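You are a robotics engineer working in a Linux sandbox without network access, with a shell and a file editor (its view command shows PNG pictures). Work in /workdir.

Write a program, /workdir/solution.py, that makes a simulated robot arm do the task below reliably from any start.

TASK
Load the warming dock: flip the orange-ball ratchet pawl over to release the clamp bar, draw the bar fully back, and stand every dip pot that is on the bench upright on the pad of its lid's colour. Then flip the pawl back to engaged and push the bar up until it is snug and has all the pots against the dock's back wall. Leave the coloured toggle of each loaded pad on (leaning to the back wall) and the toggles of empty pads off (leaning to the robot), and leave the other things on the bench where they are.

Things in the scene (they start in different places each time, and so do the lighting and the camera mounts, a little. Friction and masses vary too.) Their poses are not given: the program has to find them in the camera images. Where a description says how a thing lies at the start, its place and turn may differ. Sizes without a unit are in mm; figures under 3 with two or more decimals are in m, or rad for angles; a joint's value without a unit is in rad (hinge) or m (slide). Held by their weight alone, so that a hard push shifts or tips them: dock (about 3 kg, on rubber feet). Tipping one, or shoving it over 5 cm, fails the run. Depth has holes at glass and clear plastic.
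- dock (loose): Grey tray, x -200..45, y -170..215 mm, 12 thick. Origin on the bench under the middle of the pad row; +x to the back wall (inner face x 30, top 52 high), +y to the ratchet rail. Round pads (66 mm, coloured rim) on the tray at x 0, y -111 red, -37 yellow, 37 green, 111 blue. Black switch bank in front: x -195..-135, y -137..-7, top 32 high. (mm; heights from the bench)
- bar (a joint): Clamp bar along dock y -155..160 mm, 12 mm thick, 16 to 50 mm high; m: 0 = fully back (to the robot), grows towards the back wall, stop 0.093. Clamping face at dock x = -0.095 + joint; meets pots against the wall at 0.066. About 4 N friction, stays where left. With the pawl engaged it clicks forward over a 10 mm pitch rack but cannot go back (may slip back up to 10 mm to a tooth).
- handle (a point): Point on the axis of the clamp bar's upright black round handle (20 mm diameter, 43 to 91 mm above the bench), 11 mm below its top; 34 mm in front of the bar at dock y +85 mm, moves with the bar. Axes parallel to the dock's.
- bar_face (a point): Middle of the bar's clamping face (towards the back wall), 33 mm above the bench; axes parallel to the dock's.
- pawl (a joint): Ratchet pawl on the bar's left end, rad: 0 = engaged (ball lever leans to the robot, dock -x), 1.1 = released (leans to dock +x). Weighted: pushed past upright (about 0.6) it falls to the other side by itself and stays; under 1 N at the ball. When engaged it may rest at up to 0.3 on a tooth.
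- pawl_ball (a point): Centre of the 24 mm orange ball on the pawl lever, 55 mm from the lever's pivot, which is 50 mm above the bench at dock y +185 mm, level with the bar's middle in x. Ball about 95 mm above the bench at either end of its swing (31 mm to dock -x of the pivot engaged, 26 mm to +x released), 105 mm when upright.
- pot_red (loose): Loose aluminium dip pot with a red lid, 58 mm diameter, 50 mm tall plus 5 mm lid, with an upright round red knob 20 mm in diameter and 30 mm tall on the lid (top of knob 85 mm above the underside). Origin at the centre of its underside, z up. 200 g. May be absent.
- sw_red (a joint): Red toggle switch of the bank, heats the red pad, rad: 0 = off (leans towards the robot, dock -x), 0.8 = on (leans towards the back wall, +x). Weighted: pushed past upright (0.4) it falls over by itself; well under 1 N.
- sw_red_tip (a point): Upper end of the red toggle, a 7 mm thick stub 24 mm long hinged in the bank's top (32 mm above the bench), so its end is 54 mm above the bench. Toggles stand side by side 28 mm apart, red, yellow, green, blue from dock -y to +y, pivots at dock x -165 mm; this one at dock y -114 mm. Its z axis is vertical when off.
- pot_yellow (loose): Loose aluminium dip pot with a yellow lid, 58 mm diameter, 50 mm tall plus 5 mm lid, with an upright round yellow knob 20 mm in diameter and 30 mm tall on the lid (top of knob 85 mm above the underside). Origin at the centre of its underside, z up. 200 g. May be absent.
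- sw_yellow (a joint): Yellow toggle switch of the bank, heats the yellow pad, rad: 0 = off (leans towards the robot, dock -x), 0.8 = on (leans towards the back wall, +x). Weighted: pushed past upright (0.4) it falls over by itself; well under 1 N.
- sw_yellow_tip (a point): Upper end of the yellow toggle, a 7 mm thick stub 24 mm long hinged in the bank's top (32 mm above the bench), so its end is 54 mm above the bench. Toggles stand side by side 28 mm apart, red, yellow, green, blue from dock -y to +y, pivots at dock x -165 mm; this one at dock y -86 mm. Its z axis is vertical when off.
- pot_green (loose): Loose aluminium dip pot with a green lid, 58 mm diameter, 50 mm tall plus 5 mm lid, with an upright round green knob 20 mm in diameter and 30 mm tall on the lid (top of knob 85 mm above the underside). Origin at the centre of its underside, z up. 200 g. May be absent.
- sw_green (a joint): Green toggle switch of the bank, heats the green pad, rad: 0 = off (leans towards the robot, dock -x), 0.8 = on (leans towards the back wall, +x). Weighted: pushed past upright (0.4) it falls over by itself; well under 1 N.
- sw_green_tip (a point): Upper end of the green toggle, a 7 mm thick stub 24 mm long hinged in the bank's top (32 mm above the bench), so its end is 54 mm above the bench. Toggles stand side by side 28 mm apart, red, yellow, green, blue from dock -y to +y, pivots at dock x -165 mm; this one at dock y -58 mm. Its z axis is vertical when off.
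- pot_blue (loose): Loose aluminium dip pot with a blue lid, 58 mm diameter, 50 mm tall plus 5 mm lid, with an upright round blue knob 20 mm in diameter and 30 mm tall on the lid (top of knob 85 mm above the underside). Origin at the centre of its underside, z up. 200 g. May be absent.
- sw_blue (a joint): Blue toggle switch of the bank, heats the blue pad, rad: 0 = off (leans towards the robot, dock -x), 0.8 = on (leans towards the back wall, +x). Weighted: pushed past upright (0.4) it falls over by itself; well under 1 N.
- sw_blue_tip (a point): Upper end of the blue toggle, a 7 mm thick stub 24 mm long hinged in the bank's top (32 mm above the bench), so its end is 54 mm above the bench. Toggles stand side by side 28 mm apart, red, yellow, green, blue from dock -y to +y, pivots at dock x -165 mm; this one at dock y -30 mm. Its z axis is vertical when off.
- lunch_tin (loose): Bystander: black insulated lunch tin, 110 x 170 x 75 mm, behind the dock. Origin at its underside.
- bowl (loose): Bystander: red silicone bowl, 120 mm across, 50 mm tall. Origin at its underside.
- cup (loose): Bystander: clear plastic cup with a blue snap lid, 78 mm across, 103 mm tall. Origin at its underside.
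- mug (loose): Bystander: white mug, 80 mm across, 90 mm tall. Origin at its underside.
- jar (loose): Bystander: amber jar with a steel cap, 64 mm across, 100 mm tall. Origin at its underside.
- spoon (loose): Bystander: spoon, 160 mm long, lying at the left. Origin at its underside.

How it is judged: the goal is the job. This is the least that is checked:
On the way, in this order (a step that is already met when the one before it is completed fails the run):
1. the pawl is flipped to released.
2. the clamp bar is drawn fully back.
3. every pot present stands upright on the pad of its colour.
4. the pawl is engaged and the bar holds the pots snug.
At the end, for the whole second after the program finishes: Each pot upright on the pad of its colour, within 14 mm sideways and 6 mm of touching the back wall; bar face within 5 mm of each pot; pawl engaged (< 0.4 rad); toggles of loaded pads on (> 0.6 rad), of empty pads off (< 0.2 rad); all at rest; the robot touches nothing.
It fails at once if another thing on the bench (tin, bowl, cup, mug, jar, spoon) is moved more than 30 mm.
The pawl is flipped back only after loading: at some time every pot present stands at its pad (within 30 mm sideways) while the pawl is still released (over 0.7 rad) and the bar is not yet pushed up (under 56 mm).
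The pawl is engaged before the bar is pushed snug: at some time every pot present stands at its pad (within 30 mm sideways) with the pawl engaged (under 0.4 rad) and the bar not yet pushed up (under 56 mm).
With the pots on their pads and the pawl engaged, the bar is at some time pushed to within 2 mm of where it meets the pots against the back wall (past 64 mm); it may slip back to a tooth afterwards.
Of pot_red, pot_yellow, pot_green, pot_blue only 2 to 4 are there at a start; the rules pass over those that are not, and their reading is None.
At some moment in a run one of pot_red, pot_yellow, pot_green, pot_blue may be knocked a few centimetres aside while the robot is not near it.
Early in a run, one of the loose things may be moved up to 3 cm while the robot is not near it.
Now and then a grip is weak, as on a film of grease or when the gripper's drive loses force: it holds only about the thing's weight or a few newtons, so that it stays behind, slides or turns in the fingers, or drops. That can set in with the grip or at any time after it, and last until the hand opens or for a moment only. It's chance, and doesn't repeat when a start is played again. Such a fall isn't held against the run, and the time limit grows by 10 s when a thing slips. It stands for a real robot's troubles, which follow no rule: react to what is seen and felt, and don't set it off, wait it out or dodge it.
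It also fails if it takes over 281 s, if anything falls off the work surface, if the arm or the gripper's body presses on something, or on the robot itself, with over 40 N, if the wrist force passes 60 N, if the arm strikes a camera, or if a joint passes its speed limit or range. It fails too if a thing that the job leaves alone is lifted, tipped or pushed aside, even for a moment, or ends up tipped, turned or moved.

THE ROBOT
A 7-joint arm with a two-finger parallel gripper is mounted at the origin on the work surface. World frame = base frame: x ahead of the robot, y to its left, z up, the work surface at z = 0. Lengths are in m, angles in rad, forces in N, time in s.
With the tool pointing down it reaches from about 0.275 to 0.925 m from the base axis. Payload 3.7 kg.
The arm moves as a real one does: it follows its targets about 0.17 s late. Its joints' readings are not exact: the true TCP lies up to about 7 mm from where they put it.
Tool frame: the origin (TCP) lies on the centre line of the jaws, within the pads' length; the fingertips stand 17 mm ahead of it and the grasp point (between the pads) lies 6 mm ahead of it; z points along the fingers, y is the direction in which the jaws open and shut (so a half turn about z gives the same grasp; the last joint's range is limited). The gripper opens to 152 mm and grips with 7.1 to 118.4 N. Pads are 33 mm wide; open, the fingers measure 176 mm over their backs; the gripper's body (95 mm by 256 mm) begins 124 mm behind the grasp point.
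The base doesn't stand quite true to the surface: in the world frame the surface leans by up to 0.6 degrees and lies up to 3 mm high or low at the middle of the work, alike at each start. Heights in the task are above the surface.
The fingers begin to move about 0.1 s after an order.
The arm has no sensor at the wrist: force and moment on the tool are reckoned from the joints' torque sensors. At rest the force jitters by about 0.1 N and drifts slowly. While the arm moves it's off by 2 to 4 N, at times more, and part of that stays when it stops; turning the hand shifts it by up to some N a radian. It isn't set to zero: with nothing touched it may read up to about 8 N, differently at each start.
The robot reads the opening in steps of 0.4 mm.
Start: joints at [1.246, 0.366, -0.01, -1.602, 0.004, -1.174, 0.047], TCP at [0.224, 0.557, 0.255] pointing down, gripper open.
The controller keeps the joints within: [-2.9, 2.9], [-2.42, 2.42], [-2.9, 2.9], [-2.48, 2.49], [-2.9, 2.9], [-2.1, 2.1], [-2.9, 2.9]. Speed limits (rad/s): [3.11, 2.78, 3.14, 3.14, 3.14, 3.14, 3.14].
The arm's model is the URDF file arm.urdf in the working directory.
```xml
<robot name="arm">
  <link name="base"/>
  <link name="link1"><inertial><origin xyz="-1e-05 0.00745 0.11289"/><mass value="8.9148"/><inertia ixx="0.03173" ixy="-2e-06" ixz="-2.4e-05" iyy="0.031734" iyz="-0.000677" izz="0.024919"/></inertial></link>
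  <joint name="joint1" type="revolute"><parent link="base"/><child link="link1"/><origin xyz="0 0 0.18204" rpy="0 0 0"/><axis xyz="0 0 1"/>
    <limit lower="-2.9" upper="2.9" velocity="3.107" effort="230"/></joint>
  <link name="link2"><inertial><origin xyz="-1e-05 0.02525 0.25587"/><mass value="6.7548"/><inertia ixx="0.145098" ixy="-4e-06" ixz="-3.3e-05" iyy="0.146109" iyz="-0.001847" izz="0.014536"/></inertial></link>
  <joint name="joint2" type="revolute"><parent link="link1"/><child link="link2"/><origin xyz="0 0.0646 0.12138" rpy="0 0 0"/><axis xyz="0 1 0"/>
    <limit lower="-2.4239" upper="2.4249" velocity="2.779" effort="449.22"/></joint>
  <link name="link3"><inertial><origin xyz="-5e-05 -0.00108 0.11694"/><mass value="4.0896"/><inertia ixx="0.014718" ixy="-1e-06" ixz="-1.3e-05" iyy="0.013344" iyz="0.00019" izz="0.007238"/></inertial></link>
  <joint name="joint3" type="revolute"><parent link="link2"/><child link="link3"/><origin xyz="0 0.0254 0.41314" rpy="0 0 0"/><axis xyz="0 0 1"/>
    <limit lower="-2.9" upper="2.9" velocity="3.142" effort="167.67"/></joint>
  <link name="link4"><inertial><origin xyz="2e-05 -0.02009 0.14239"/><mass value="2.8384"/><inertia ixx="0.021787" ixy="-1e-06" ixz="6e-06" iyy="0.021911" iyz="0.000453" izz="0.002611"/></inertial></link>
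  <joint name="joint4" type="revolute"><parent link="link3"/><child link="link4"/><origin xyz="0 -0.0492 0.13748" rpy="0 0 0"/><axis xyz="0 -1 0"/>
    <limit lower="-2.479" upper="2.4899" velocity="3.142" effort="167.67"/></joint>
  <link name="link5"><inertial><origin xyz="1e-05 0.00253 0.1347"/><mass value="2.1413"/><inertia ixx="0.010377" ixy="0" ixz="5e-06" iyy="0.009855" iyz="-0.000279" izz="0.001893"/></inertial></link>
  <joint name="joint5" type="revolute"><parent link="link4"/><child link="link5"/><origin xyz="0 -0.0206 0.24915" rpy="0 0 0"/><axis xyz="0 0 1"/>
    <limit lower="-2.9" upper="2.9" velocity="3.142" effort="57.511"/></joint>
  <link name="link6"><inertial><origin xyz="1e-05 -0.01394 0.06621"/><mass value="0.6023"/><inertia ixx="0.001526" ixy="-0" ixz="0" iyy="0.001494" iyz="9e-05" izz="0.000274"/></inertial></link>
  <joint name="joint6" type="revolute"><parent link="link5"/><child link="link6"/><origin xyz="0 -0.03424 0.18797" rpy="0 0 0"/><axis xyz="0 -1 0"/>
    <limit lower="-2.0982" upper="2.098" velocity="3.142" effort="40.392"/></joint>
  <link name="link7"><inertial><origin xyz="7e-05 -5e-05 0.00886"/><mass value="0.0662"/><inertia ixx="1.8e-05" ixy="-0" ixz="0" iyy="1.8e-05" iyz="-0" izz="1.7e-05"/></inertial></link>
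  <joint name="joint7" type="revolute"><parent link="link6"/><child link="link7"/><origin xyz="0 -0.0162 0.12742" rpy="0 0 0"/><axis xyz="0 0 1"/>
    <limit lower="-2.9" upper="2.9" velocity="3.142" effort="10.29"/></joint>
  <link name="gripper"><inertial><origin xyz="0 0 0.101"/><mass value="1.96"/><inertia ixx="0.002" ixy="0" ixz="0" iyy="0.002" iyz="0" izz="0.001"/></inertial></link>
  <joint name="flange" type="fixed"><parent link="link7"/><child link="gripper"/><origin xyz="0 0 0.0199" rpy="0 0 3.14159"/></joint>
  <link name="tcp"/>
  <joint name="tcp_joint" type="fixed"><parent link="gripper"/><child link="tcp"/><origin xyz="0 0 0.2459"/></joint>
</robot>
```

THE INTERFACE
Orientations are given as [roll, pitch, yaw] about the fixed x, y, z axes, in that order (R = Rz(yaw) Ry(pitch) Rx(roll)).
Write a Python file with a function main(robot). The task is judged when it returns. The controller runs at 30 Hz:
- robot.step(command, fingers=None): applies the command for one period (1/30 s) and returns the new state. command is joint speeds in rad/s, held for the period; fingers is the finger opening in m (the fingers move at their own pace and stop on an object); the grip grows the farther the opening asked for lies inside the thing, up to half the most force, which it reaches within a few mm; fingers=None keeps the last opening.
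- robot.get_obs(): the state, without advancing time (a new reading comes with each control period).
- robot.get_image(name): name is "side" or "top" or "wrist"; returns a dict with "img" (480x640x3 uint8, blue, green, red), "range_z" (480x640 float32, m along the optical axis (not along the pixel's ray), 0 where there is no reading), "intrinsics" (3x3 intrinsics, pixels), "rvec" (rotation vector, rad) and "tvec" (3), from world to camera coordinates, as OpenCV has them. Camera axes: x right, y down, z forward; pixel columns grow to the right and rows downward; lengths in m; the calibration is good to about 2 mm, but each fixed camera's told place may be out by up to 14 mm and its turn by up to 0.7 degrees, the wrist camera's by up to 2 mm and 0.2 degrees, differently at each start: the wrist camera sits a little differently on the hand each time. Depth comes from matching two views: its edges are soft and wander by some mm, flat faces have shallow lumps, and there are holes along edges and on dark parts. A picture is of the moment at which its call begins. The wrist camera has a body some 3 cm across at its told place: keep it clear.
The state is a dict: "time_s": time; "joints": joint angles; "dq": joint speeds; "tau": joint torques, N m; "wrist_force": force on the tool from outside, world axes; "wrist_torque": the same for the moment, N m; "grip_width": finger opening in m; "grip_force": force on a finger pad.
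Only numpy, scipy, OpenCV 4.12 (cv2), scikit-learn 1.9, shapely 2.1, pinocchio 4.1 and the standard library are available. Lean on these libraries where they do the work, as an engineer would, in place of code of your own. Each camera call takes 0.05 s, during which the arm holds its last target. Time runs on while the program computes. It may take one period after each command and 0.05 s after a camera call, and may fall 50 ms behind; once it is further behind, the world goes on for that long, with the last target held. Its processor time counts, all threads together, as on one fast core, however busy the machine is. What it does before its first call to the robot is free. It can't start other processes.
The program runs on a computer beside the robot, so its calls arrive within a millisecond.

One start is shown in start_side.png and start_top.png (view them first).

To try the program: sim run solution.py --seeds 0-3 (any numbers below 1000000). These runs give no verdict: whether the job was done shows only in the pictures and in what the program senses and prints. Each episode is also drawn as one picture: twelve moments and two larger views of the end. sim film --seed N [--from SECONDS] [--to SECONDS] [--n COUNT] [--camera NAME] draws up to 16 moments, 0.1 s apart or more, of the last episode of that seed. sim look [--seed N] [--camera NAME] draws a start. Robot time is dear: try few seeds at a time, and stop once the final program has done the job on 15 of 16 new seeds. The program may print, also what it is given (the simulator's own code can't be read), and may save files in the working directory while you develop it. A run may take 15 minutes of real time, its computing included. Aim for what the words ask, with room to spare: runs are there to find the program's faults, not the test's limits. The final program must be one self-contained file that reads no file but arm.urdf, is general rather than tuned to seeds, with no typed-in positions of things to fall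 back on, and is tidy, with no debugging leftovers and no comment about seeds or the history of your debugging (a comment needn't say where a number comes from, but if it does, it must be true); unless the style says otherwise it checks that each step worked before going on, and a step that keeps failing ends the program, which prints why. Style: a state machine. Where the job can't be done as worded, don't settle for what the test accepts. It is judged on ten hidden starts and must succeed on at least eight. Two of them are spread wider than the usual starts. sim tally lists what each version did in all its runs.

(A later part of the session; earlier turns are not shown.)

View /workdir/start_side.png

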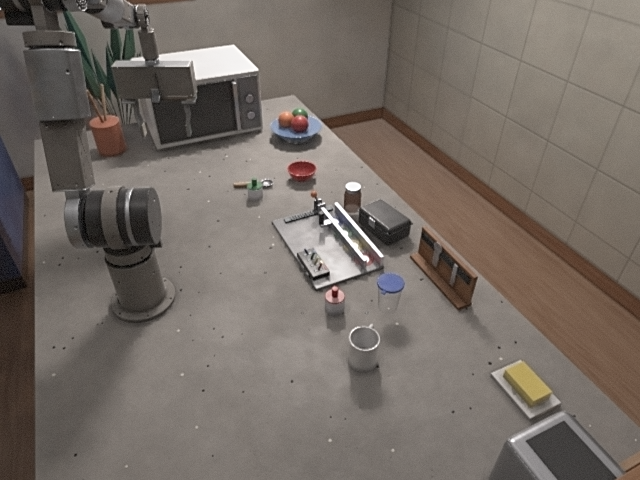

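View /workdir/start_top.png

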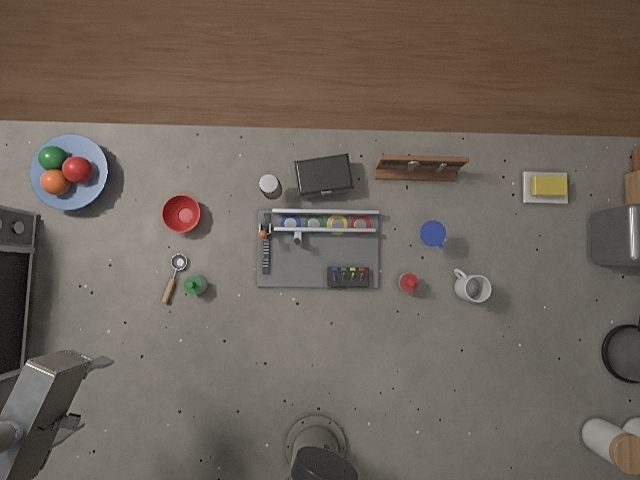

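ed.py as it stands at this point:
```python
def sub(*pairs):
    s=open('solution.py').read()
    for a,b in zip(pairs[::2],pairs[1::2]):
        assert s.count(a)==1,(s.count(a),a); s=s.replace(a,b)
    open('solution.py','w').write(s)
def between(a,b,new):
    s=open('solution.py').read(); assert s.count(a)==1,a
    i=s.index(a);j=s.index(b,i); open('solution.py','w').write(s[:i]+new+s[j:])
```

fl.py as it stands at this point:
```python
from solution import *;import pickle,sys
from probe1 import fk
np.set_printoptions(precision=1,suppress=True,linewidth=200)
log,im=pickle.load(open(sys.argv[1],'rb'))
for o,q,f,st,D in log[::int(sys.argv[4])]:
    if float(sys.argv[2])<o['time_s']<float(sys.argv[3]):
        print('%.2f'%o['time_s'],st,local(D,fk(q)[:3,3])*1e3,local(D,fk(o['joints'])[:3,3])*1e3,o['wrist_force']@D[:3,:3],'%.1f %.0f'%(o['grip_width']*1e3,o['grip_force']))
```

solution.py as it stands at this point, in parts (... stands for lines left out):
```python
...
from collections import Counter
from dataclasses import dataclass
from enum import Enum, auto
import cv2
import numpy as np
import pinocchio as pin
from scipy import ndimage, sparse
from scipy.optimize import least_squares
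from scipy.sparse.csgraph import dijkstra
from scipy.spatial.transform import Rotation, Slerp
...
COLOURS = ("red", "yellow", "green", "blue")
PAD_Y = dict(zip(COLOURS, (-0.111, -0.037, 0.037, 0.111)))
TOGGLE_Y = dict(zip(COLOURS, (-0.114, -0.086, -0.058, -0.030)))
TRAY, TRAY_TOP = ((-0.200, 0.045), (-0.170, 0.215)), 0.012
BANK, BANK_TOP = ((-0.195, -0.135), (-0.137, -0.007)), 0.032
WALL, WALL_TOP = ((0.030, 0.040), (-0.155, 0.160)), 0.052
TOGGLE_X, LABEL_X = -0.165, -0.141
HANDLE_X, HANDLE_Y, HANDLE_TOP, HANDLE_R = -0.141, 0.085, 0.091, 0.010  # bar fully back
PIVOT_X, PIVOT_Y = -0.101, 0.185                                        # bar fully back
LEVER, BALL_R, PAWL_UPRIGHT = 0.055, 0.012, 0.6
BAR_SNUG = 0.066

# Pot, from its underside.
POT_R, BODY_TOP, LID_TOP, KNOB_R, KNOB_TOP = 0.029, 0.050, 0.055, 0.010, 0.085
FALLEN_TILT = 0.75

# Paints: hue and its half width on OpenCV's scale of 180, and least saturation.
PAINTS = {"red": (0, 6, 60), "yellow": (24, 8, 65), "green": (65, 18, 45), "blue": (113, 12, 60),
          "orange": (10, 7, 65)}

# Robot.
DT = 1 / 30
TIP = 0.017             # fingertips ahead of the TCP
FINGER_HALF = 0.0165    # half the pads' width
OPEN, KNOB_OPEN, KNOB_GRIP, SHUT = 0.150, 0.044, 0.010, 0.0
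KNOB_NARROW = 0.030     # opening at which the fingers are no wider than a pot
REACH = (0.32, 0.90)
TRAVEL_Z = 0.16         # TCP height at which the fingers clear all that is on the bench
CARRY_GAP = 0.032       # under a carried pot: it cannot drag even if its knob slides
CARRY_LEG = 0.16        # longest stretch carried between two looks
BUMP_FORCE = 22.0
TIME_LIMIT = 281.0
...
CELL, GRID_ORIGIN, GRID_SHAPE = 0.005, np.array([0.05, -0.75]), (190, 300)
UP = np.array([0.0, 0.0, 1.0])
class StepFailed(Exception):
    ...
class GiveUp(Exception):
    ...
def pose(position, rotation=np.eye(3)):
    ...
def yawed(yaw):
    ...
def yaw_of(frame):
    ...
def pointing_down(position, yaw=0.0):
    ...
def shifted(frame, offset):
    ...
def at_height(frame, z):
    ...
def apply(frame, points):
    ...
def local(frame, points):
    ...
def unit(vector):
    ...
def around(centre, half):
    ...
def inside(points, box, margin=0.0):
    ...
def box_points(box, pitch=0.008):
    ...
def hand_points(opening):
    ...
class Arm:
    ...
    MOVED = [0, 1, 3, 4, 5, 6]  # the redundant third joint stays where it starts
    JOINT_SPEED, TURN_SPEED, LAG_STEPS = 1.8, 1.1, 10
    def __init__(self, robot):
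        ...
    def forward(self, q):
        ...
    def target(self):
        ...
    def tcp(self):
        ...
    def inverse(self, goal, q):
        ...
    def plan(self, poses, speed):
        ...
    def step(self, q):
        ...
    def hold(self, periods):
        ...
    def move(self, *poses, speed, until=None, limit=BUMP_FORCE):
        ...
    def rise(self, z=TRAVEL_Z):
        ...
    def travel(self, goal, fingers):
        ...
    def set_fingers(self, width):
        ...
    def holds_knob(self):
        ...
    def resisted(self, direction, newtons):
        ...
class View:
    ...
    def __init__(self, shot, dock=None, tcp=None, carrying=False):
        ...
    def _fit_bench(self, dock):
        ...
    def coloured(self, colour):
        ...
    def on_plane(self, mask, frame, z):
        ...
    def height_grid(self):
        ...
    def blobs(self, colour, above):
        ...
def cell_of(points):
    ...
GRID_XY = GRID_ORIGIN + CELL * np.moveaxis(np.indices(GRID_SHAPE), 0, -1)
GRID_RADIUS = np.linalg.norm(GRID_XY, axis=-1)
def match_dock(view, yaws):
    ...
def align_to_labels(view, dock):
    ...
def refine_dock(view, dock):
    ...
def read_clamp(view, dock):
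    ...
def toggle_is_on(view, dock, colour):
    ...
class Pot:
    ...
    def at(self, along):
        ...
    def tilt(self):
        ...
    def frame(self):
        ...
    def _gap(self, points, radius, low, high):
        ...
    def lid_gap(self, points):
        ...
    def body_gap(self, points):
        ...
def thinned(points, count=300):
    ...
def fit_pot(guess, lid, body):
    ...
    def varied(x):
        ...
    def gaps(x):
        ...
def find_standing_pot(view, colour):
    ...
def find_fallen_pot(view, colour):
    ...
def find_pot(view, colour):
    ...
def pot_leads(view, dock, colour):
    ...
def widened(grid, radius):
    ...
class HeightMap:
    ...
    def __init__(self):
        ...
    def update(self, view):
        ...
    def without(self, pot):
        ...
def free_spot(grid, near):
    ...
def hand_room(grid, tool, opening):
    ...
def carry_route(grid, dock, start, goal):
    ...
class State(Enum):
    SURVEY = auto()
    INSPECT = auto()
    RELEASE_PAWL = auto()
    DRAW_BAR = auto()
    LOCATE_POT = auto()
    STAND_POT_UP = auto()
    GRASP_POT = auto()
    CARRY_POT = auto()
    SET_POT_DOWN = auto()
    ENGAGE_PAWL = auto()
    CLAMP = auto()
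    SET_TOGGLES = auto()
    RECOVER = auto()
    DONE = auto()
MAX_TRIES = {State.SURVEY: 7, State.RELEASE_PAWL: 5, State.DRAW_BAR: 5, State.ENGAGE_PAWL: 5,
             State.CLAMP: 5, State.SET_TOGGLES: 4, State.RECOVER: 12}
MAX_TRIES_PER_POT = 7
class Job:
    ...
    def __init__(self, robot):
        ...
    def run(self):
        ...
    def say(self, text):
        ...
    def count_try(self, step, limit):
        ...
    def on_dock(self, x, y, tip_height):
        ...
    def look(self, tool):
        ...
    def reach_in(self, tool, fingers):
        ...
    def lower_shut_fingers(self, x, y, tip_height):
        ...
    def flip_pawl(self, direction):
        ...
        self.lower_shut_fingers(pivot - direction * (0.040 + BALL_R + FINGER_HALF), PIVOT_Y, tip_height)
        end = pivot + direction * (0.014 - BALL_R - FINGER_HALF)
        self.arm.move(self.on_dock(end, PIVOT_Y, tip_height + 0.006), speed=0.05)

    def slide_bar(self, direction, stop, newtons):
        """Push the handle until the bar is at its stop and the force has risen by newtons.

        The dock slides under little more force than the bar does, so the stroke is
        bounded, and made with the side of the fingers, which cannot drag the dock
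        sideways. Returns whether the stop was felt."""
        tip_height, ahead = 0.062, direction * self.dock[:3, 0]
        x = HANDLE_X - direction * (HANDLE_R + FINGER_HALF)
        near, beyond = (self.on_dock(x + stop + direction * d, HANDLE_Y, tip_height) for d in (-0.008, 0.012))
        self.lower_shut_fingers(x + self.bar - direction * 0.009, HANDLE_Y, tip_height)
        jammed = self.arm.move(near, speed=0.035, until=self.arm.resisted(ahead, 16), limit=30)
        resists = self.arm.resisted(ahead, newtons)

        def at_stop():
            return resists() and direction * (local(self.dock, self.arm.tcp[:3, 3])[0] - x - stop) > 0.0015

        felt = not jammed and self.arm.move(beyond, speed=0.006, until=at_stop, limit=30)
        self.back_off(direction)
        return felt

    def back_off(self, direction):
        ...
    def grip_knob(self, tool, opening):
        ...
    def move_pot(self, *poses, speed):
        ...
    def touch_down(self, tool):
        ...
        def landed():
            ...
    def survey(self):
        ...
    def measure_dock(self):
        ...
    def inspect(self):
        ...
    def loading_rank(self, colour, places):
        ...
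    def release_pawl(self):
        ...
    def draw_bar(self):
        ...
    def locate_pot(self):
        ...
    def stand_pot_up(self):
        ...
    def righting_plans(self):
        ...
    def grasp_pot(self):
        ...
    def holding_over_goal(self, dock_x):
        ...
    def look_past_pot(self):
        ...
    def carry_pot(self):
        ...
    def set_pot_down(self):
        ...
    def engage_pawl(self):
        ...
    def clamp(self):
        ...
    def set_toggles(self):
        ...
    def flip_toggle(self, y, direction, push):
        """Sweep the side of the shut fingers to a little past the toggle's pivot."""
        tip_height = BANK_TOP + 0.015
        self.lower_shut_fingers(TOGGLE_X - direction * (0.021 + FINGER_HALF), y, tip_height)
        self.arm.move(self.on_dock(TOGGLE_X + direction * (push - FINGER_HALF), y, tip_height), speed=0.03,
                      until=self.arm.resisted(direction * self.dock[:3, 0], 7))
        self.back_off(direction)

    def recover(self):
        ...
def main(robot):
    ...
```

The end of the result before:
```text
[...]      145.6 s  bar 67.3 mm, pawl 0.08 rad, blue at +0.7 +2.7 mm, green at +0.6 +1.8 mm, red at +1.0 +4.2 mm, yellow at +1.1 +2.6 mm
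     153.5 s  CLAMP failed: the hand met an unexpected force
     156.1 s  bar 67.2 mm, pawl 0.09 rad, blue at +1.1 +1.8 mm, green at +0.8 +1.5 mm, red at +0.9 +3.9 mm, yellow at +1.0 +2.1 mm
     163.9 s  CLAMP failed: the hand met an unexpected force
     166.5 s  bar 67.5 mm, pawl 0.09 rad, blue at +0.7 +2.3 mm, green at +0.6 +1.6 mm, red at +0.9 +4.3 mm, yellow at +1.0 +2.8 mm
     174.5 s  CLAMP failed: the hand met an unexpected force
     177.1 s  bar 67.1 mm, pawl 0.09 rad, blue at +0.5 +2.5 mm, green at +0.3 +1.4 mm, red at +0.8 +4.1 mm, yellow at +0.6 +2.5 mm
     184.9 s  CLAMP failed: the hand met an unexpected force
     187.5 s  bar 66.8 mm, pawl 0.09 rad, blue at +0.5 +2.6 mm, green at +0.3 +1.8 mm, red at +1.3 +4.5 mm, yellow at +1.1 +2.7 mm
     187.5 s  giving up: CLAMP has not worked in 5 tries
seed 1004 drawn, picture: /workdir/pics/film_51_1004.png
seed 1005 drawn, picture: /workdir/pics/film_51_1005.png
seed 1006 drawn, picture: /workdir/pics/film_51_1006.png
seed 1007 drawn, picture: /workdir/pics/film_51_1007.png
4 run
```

```bash
cd /workdir; python3 - <<'E'
from ed import *
between("        resists = self.arm.resisted(ahead, newtons)","        self.back_off(direction)\n        return felt",'''        resists, resists_firmly = (self.arm.resisted(ahead, newtons + more) for more in (0, 3))

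        def at_stop():
            past = direction * (local(self.dock, self.arm.tcp[:3, 3])[0] - x - stop)
            return resists_firmly() or (resists() and past > 0.0015)

        felt = not jammed and self.arm.move(beyond, speed=0.006, until=at_stop, limit=38)
''')
sub('"yellow": (24, 8, 65)','"yellow": (25, 7, 65)',"The dock slides under little more","The dock may slide under little more")
E
rm data/run_*; cat solution.py hook.py > dev.py; sim run dev.py --seeds 1006-1007
```

```text
seed 1006: ran (141.23 s, 2.78 s of it while the program computed)
  peaks (forces smoothed over 0.04 s; joint_speed as a share of its limit): {'wrist_N': 17.55, 'joint_speed': 0.24}
  printed:
       0.0 s  on the bench: yellow, blue
       3.3 s  bar 85.3 mm, pawl 0.22 rad
      11.6 s  bar 84.9 mm, pawl 1.09 rad
      24.9 s  bar 1.1 mm, pawl 1.07 rad
      27.7 s  on the bench: yellow, blue
      31.1 s  bar 0.7 mm, pawl 1.08 rad
      56.9 s  bar 0.9 mm, pawl 1.09 rad, yellow at -0.1 +2.4 mm
      85.9 s  bar 1.5 mm, pawl 1.08 rad, blue at -0.5 +0.5 mm, yellow at -0.1 +2.3 mm
      88.7 s  on the bench: no pots
      92.0 s  bar 0.7 mm, pawl 1.09 rad, blue at -0.7 +0.5 mm, yellow at +0.2 +2.4 mm
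     100.3 s  bar 1.4 mm, pawl 0.12 rad, blue at -0.7 +0.7 mm, yellow at +0.3 +2.3 mm
     112.8 s  bar 67.3 mm, pawl 0.09 rad, blue at +0.9 +0.3 mm, yellow at +0.9 +2.5 mm
     114.5 s  toggles to flip: yellow, green, blue
     137.2 s  toggles to flip: none
     139.6 s  bar 67.2 mm, pawl 0.07 rad, blue at +0.8 +1.0 mm, yellow at +0.9 +2.4 mm
     139.6 s  done: blue, yellow loaded, clamped and switched on
    data/run_5391.pkl
seed 1007: ran (180.64 s, 3.14 s of it while the program computed)
  peaks (forces smoothed over 0.04 s; joint_speed as a share of its limit): {'wrist_N': 18.11, 'joint_speed': 0.26}
  printed:
       0.0 s  on the bench: red, yellow, green, blue
       4.4 s  bar 81.9 mm, pawl 0.18 rad
      12.6 s  bar 82.7 mm, pawl 1.09 rad
      25.6 s  bar 1.5 mm, pawl 1.07 rad
      28.1 s  on the bench: red, yellow, green, blue
      31.2 s  bar 2.5 mm, pawl 1.05 rad
      57.2 s  bar 2.1 mm, pawl 1.06 rad, yellow at -0.8 +2.4 mm
      80.0 s  bar 1.8 mm, pawl 1.06 rad, green at -1.1 +1.2 mm, yellow at -0.1 +2.4 mm
     101.1 s  bar 1.7 mm, pawl 1.07 rad, green at -1.2 +1.6 mm, red at -0.2 +3.5 mm, yellow at -0.2 +2.2 mm
     120.7 s  bar 2.1 mm, pawl 1.06 rad, blue at -0.2 +1.5 mm, green at -0.8 +1.2 mm, red at -0.5 +3.2 mm, yellow at +0.0 +2.4 mm
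     123.2 s  on the bench: no pots
     126.2 s  bar 1.7 mm, pawl 1.07 rad, blue at +0.0 +1.3 mm, green at -1.2 +1.3 mm, red at -0.2 +3.5 mm, yellow at -0.6 +2.1 mm
     134.5 s  bar 2.1 mm, pawl 0.12 rad, blue at -0.8 +1.6 mm, green at -1.0 +1.8 mm, red at -0.1 +3.7 mm, yellow at -0.1 +2.2 mm
     146.9 s  bar 66.9 mm, pawl 0.09 rad, blue at +0.7 +2.2 mm, green at +0.6 +1.9 mm, red at +1.1 +3.8 mm, yellow at +1.1 +2.1 mm
     148.8 s  toggles to flip: red, yellow, green, blue
     177.3 s  toggles to flip: none
     179.0 s  bar 67.1 mm, pawl 0.09 rad, blue at +0.9 +1.6 mm, green at +0.8 +1.2 mm, red at +0.8 +3.2 mm, yellow at +0.8 +1.7 mm
     179.0 s  done: blue, green, red, yellow loaded, clamped and switched on
    data/run_17644.pkl
seed 1006 drawn, picture: /workdir/pics/film_53_1006.png
seed 1007 drawn, picture: /workdir/pics/film_53_1007.png
2 run
```

```bash
cd /workdir; python3 fl.py data/run_5391.pkl 107.5 111 5; python3 fl.py data/run_17644.pkl 142 145 5; python3 fl.py data/run_17644.pkl 20.5 23.6 5; python3 -c "
from solution import *;import pickle
np.set_printoptions(precision=1,suppress=True)
for f in (5391,17644):
  log,_=pickle.load(open(f'data/run_{f}.pkl','rb'));p=None;r=[]
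  for o,q,f,st,D in log:
    if D is not p: r.append(D[:2,3]*1e3);p=D
  print(*r)
"; sim run solution.py --seeds 2000-2003
```

```text
107.65 clamp [-104.6   85.    79. ] [-104.5   85.    79.8] [-6.3  2.7 -0.4] 0.4 2
107.82 clamp [-103.7   85.    79. ] [-103.5   85.    79.7] [-4.8  1.4 -0.3] 0.4 2
107.98 clamp [-102.7   85.    79. ] [-102.9   85.1   79.6] [-7.   2.1  1.1] 0.4 3
108.15 clamp [-101.7   85.    79. ] [-102.2   85.1   79.6] [-7.   1.5  0.9] 0.4 3
108.32 clamp [-100.7   85.    79. ] [-101.6   85.    79.5] [-9.3  1.   1.1] 0.4 4
108.48 clamp [-99.7  85.   79. ] [-101.4   84.9   79.4] [-11.1   1.4   2.1] 0.4 5
108.65 clamp [-98.7  85.   79. ] [-101.3   84.9   79.4] [-13.2   2.4   4.7] 0.4 6
108.82 clamp [-97.7  85.   79. ] [-101.2   84.9   79.3] [-15.6   2.2   7.6] 0.4 7
108.98 clamp [-97.9  85.   79. ] [-101.1   84.9   79.3] [-17.3   2.    8.1] 0.4 8
109.15 clamp [-98.1  85.   79. ] [-101.1   84.9   79.3] [-17.2   2.1   8.1] 0.4 8
109.32 clamp [-98.1  85.   79. ] [-101.1   84.9   79.3] [-17.2   2.2   8.2] 0.4 8
109.48 clamp [-99.5  85.   79. ] [-101.1   84.9   79.3] [-17.2   2.1   8.1] 0.4 8
109.65 clamp [-105.6   85.    79. ] [-101.2   84.9   79.2] [-16.5   2.5   9.1] 0.4 8
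109.82 clamp [-108.1   85.    79. ] [-102.1   84.6   77.2] [-2.3  3.6  1.1] 0.4 0
109.98 clamp [-108.1   85.    79. ] [-104.8   84.    77.8] [-2.4  5.7 -0.8] 0.4 0
110.15 inspect [-108.1   85.    79. ] [-106.1   83.6   79.2] [-2.3  5.   1.9] 0.4 0
110.32 inspect [-108.1   85.    82.5] [-106.6   83.8   79.8] [-2.5  4.6  0.1] 0.4 0
110.48 inspect [-108.    84.7  109.5] [-110.8   84.    87.3] [-3.5  2.5 -3.1] 0.4 0
110.65 inspect [-107.8   84.4  146. ] [-111.7   84.1  117. ] [-1.8  5.3  0.6] 0.4 0
110.82 inspect [-107.7   84.3  162.3] [-110.    84.4  148.7] [-1.4  3.2  0.9] 0.4 0
110.98 inspect [-107.7   84.3  162.8] [-108.7   84.7  160.9] [-1.7  4.3  0.8] 0.4 0
142.04 clamp [-103.1   85.    79. ] [-103.5   85.4   79.7] [-6.5  0.5  4.2] 0.4 3
142.21 clamp [-102.1   85.    79. ] [-102.7   85.3   79.7] [-6.7  1.1  5. ] 0.4 3
142.38 clamp [-101.1   85.    79. ] [-101.8   85.3   79.7] [-4.9 -0.6  3.7] 0.4 3
142.54 clamp [-100.1   85.    79. ] [-101.6   85.2   79.6] [-7.3  2.1  6.3] 0.4 5
142.71 clamp [-99.1  85.   79. ] [-101.2   85.2   79.3] [-7.2  0.9  3.7] 0.4 5
142.88 clamp [-98.1  85.   79. ] [-101.1   85.    79.1] [-11.7   2.1   3.7] 0.4 6
143.04 clamp [-97.1  85.   79. ] [-101.   85.   79.] [-15.5   4.8   7.1] 0.4 8
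143.21 clamp [-97.3  85.   79. ] [-101.   85.   79.] [-17.2   4.6  10.3] 0.4 8
143.38 clamp [-97.5  85.   79. ] [-101.   85.   79.] [-17.1   4.5  10.2] 0.4 8
143.54 clamp [-97.5  85.   79. ] [-101.   85.   79.] [-17.1   4.5  10.2] 0.4 8
143.71 clamp [-98.9  85.   79. ] [-101.   85.   79.] [-17.    4.5  10.3] 0.4 8
143.88 clamp [-105.   85.   79.] [-101.   85.   79.] [-17.1   4.4  10.5] 0.4 8
144.04 clamp [-107.5   85.    79. ] [-101.8   84.4   77.2] [-2.5  5.   3.8] 0.4 1
144.21 clamp [-107.5   85.    79. ] [-103.4   83.6   77.4] [ 1.6  3.4 -0.8] 0.4 0
144.38 inspect [-107.5   85.    79. ] [-105.3   84.3   79. ] [ 1.1  3.1 -0.1] 0.4 0
144.54 inspect [-107.5   85.    82.8] [-106.4   85.6   79.9] [0.9 3.9 0.2] 0.4 0
144.71 inspect [-107.4   84.7  111.6] [-110.6   84.3   87.9] [-0.7  2.4 -1. ] 0.4 0
144.88 inspect [-107.2   84.5  148.5] [-111.2   84.   119.3] [2.2 3.2 2.4] 0.4 0
20.59 draw_bar [-112.1   85.    79. ] [-110.9   85.    79.7] [ 6.7  0.1 -0.1] 0.4 2
20.76 draw_bar [-113.1   85.    79. ] [-111.8   85.    79.7] [ 6.2  0.9 -0.9] 0.4 2
20.93 draw_bar [-114.1   85.    79. ] [-112.8   85.    79.7] [6.7 1.  0.7] 0.4 2
21.09 draw_bar [-115.1   85.    79. ] [-113.8   85.    79.7] [6.7 0.3 0.6] 0.4 2
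21.26 draw_bar [-116.1   85.    79. ] [-114.8   85.    79.7] [ 5.8 -1.1  0.7] 0.4 2
21.43 draw_bar [-117.1   85.    79. ] [-115.8   85.    79.7] [ 6.7 -0.9  0.2] 0.4 2
21.59 draw_bar [-118.1   85.    79. ] [-116.6   85.    79.7] [ 8.4 -2.7 -0.7] 0.4 3
21.76 draw_bar [-119.1   85.    79. ] [-116.8   85.1   79.8] [11.2 -5.  -2.5] 0.4 5
21.93 draw_bar [-118.5   85.    79. ] [-116.8   85.1   79.8] [12.5 -4.7 -4.4] 0.4 6
22.09 draw_bar [-118.5   85.    79. ] [-116.8   85.1   79.9] [12.4 -4.7 -4.3] 0.4 6
22.26 draw_bar [-118.5   85.    79. ] [-116.8   85.1   79.8] [12.4 -4.8 -4.3] 0.4 6
22.43 draw_bar [-116.   85.   79.] [-116.8   85.1   79.9] [12.4 -4.6 -4.5] 0.4 6
22.59 draw_bar [-109.8   85.    79. ] [-116.6   85.3   80. ] [ 6.5 -3.1 -4.5] 0.4 3
22.76 draw_bar [-108.5   85.    79. ] [-112.3   87.7   82.5] [1.5 4.2 1.6] 0.4 0
22.93 draw_bar [-108.5   85.    79. ] [-110.    88.1   81. ] [ 1.6  2.  -0.3] 0.4 0
23.09 inspect [-108.5   85.    79. ] [-108.9   86.3   79.8] [ 0.   3.2 -0.3] 0.4 0
23.26 inspect [-108.5   84.9   86.1] [-108.6   85.2   80.1] [-0.1  2.9  0.3] 0.4 0
23.43 inspect [-108.3   84.7  119.7] [-111.2   84.2   89.7] [ 2.   3.7 -1.3] 0.4 0
23.59 inspect [-108.1   84.4  153.2] [-109.3   84.8  124.4] [2.4 3.4 0.7] 0.4 0
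[655. -10.] [659.5 -11.3] [659.4 -11.7] [659.2 -11.1] [659.1 -11.4] [659.2 -11.1] [659.2 -11. ] [659.2 -11. ] [659.3 -11. ] [659.1 -11.1] [658.6 -10.4] [658.5 -10.3]
[625.  90.] [640.  90.] [637.8  91.8] [637.8  92. ] [637.8  92.1] [637.6  91.7] [637.7  92. ] [637.7  91.8] [637.9  91.8] [637.8  92. ] [637.8  92. ] [637.8  91.9] [638.   91.6] [637.6  92.2] [637.6  92.3]
seed 2000: ran (155.74 s, 2.88 s of it while the program computed)
  peaks (forces smoothed over 0.04 s; joint_speed as a share of its limit): {'wrist_N': 21.28, 'joint_speed': 0.26}
  printed:
       0.0 s  on the bench: red, yellow
       3.0 s  bar 82.8 mm, pawl 0.20 rad
      11.3 s  bar 83.2 mm, pawl 1.10 rad
      24.4 s  bar 0.9 mm, pawl 1.08 rad
      26.9 s  on the bench: red, yellow
      29.9 s  bar 0.8 mm, pawl 1.08 rad
      50.6 s  bar 0.5 mm, pawl 1.09 rad, yellow at -0.2 +1.8 mm
      69.4 s  bar 0.4 mm, pawl 1.09 rad
      86.7 s  bar 1.4 mm, pawl 1.07 rad, red at -0.1 +2.4 mm
     103.9 s  bar 1.5 mm, pawl 1.07 rad, red at -0.4 +2.0 mm, yellow at +0.1 +1.3 mm
     106.3 s  on the bench: no pots
     109.3 s  bar 1.0 mm, pawl 1.07 rad, red at -0.4 +2.4 mm, yellow at -0.1 +1.6 mm
     117.6 s  bar 1.0 mm, pawl 0.13 rad, red at -0.4 +1.9 mm, yellow at -0.1 +1.4 mm
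     130.0 s  bar 67.3 mm, pawl 0.08 rad, red at +0.8 +2.3 mm, yellow at +0.8 +1.5 mm
     131.8 s  SET_TOGGLES failed: the green toggle is not in view
     134.2 s  bar 67.7 mm, pawl 0.07 rad, red at +0.8 +1.8 mm, yellow at +0.7 +1.4 mm
     136.0 s  toggles to flip: yellow, green
     151.8 s  toggles to flip: none
     154.3 s  bar 67.8 mm, pawl 0.07 rad, red at +0.8 +2.0 mm, yellow at +0.6 +1.6 mm
     154.3 s  done: red, yellow loaded, clamped and switched on
seed 2001: ran (132.22 s, 2.97 s of it while the program computed)
  peaks (forces smoothed over 0.04 s; joint_speed as a share of its limit): {'wrist_N': 16.57, 'joint_speed': 0.25}
  printed:
       0.0 s  on the bench: red, yellow, blue
       4.6 s  bar 79.8 mm, pawl 0.14 rad
      12.8 s  bar 80.0 mm, pawl 1.08 rad
      25.4 s  bar 1.5 mm, pawl 1.07 rad
      27.9 s  on the bench: red, yellow, blue
      31.1 s  bar 2.2 mm, pawl 1.05 rad
      57.8 s  bar 1.5 mm, pawl 1.07 rad, yellow at -0.5 +2.7 mm
      81.1 s  bar 1.6 mm, pawl 1.07 rad, blue at -1.2 +2.3 mm, yellow at -0.4 +2.8 mm
     100.2 s  bar 2.3 mm, pawl 1.06 rad, blue at -1.2 +1.2 mm, red at +0.0 +3.5 mm, yellow at -0.4 +2.4 mm
     102.8 s  on the bench: no pots
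     105.9 s  bar 1.9 mm, pawl 1.06 rad, blue at -0.9 +1.8 mm, red at +0.4 +3.9 mm, yellow at -0.3 +3.0 mm
     114.2 s  bar 1.7 mm, pawl 0.13 rad, blue at -1.1 +2.4 mm, red at +0.1 +3.8 mm, yellow at -0.2 +2.5 mm
     127.3 s  bar 67.5 mm, pawl 0.08 rad, blue at +0.9 +2.6 mm, red at +1.2 +3.9 mm, yellow at +1.1 +2.9 mm
     129.1 s  toggles to flip: none
     130.8 s  bar 67.5 mm, pawl 0.07 rad, blue at +0.6 +2.1 mm, red at +1.2 +3.9 mm, yellow at +1.1 +3.0 mm
     130.8 s  done: blue, red, yellow loaded, clamped and switched on
seed 2002: ran (125.1 s, 2.72 s of it while the program computed)
  peaks (forces smoothed over 0.04 s; joint_speed as a share of its limit): {'wrist_N': 20.36, 'joint_speed': 0.24}
  printed:
       0.0 s  on the bench: yellow, blue
       4.7 s  bar 83.8 mm, pawl 0.20 rad
      12.9 s  bar 84.0 mm, pawl 1.09 rad
      26.1 s  bar 1.5 mm, pawl 1.07 rad
      28.8 s  on the bench: yellow, blue
      32.0 s  bar 1.1 mm, pawl 1.07 rad
      52.2 s  bar 0.9 mm, pawl 1.08 rad, yellow at -0.3 +2.2 mm
      71.4 s  bar 0.9 mm, pawl 1.07 rad, blue at -0.7 +1.1 mm, yellow at -0.7 +2.2 mm
      74.1 s  on the bench: no pots
      77.4 s  bar 1.0 mm, pawl 1.07 rad, blue at -0.5 +0.4 mm, yellow at -0.9 +1.8 mm
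      85.6 s  bar 1.6 mm, pawl 0.12 rad, blue at -0.4 +0.6 mm, yellow at -0.7 +1.8 mm
      98.3 s  bar 67.2 mm, pawl 0.09 rad, blue at +1.1 +1.3 mm, yellow at +1.0 +1.9 mm
     100.1 s  toggles to flip: yellow, green, blue
     122.0 s  toggles to flip: none
     123.6 s  bar 67.2 mm, pawl 0.08 rad, blue at +0.8 +1.6 mm, yellow at +0.7 +2.5 mm
     123.6 s  done: blue, yellow loaded, clamped and switched on
seed 2003: ran (184.74 s, 3.46 s of it while the program computed)
  peaks (forces smoothed over 0.04 s; joint_speed as a share of its limit): {'wrist_N': 41.88, 'joint_speed': 0.27}
  printed:
       0.0 s  on the bench: red, yellow, green, blue
       3.4 s  bar 87.1 mm, pawl 0.11 rad
       6.9 s  RELEASE_PAWL failed: the fingers landed on something
      10.9 s  bar 87.3 mm, pawl 0.09 rad
      19.3 s  bar 87.2 mm, pawl 1.11 rad
      32.7 s  bar 0.6 mm, pawl 1.06 rad
      35.5 s  on the bench: red, yellow, green, blue
      39.0 s  bar 0.7 mm, pawl 1.06 rad
      61.4 s  bar 0.7 mm, pawl 1.07 rad, yellow at -1.8 +1.6 mm
      84.4 s  bar 1.6 mm, pawl 1.06 rad, green at -1.4 +1.7 mm, yellow at -1.6 +1.6 mm
     109.8 s  bar 0.7 mm, pawl 1.08 rad, blue at -1.4 +2.7 mm, green at -1.3 +2.1 mm, yellow at -1.5 +1.5 mm
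     129.1 s  bar 0.9 mm, pawl 1.08 rad, blue at -1.6 +2.4 mm, green at -1.5 +1.9 mm, red at -1.2 +2.5 mm, yellow at -1.7 +1.5 mm
     131.9 s  on the bench: no pots
     135.4 s  bar 1.0 mm, pawl 1.07 rad, blue at -1.7 +2.9 mm, green at -1.3 +2.0 mm, red at -0.7 +2.7 mm, yellow at -1.6 +1.5 mm
     143.7 s  bar 1.2 mm, pawl 0.12 rad, blue at -1.3 +2.6 mm, green at -1.4 +2.4 mm, red at -0.8 +2.8 mm, yellow at -1.8 +1.6 mm
     156.4 s  bar 66.8 mm, pawl 0.09 rad, blue at +1.0 +3.1 mm, green at +0.9 +2.4 mm, red at +0.7 +3.0 mm, yellow at +0.6 +2.0 mm
     158.2 s  toggles to flip: red, yellow, green
     180.8 s  toggles to flip: none
     183.2 s  bar 66.5 mm, pawl 0.10 rad, blue at +0.8 +3.1 mm, green at +0.8 +2.5 mm, red at +0.1 +2.8 mm, yellow at +0.2 +1.8 mm
     183.2 s  done: blue, green, red, yellow loaded, clamped and switched on
seed 2000 drawn, picture: /workdir/pics/film_57_2000.png
seed 2001 drawn, picture: /workdir/pics/film_57_2001.png
seed 2002 drawn, picture: /workdir/pics/film_57_2002.png
seed 2003 drawn, picture: /workdir/pics/film_57_2003.png
4 run
```

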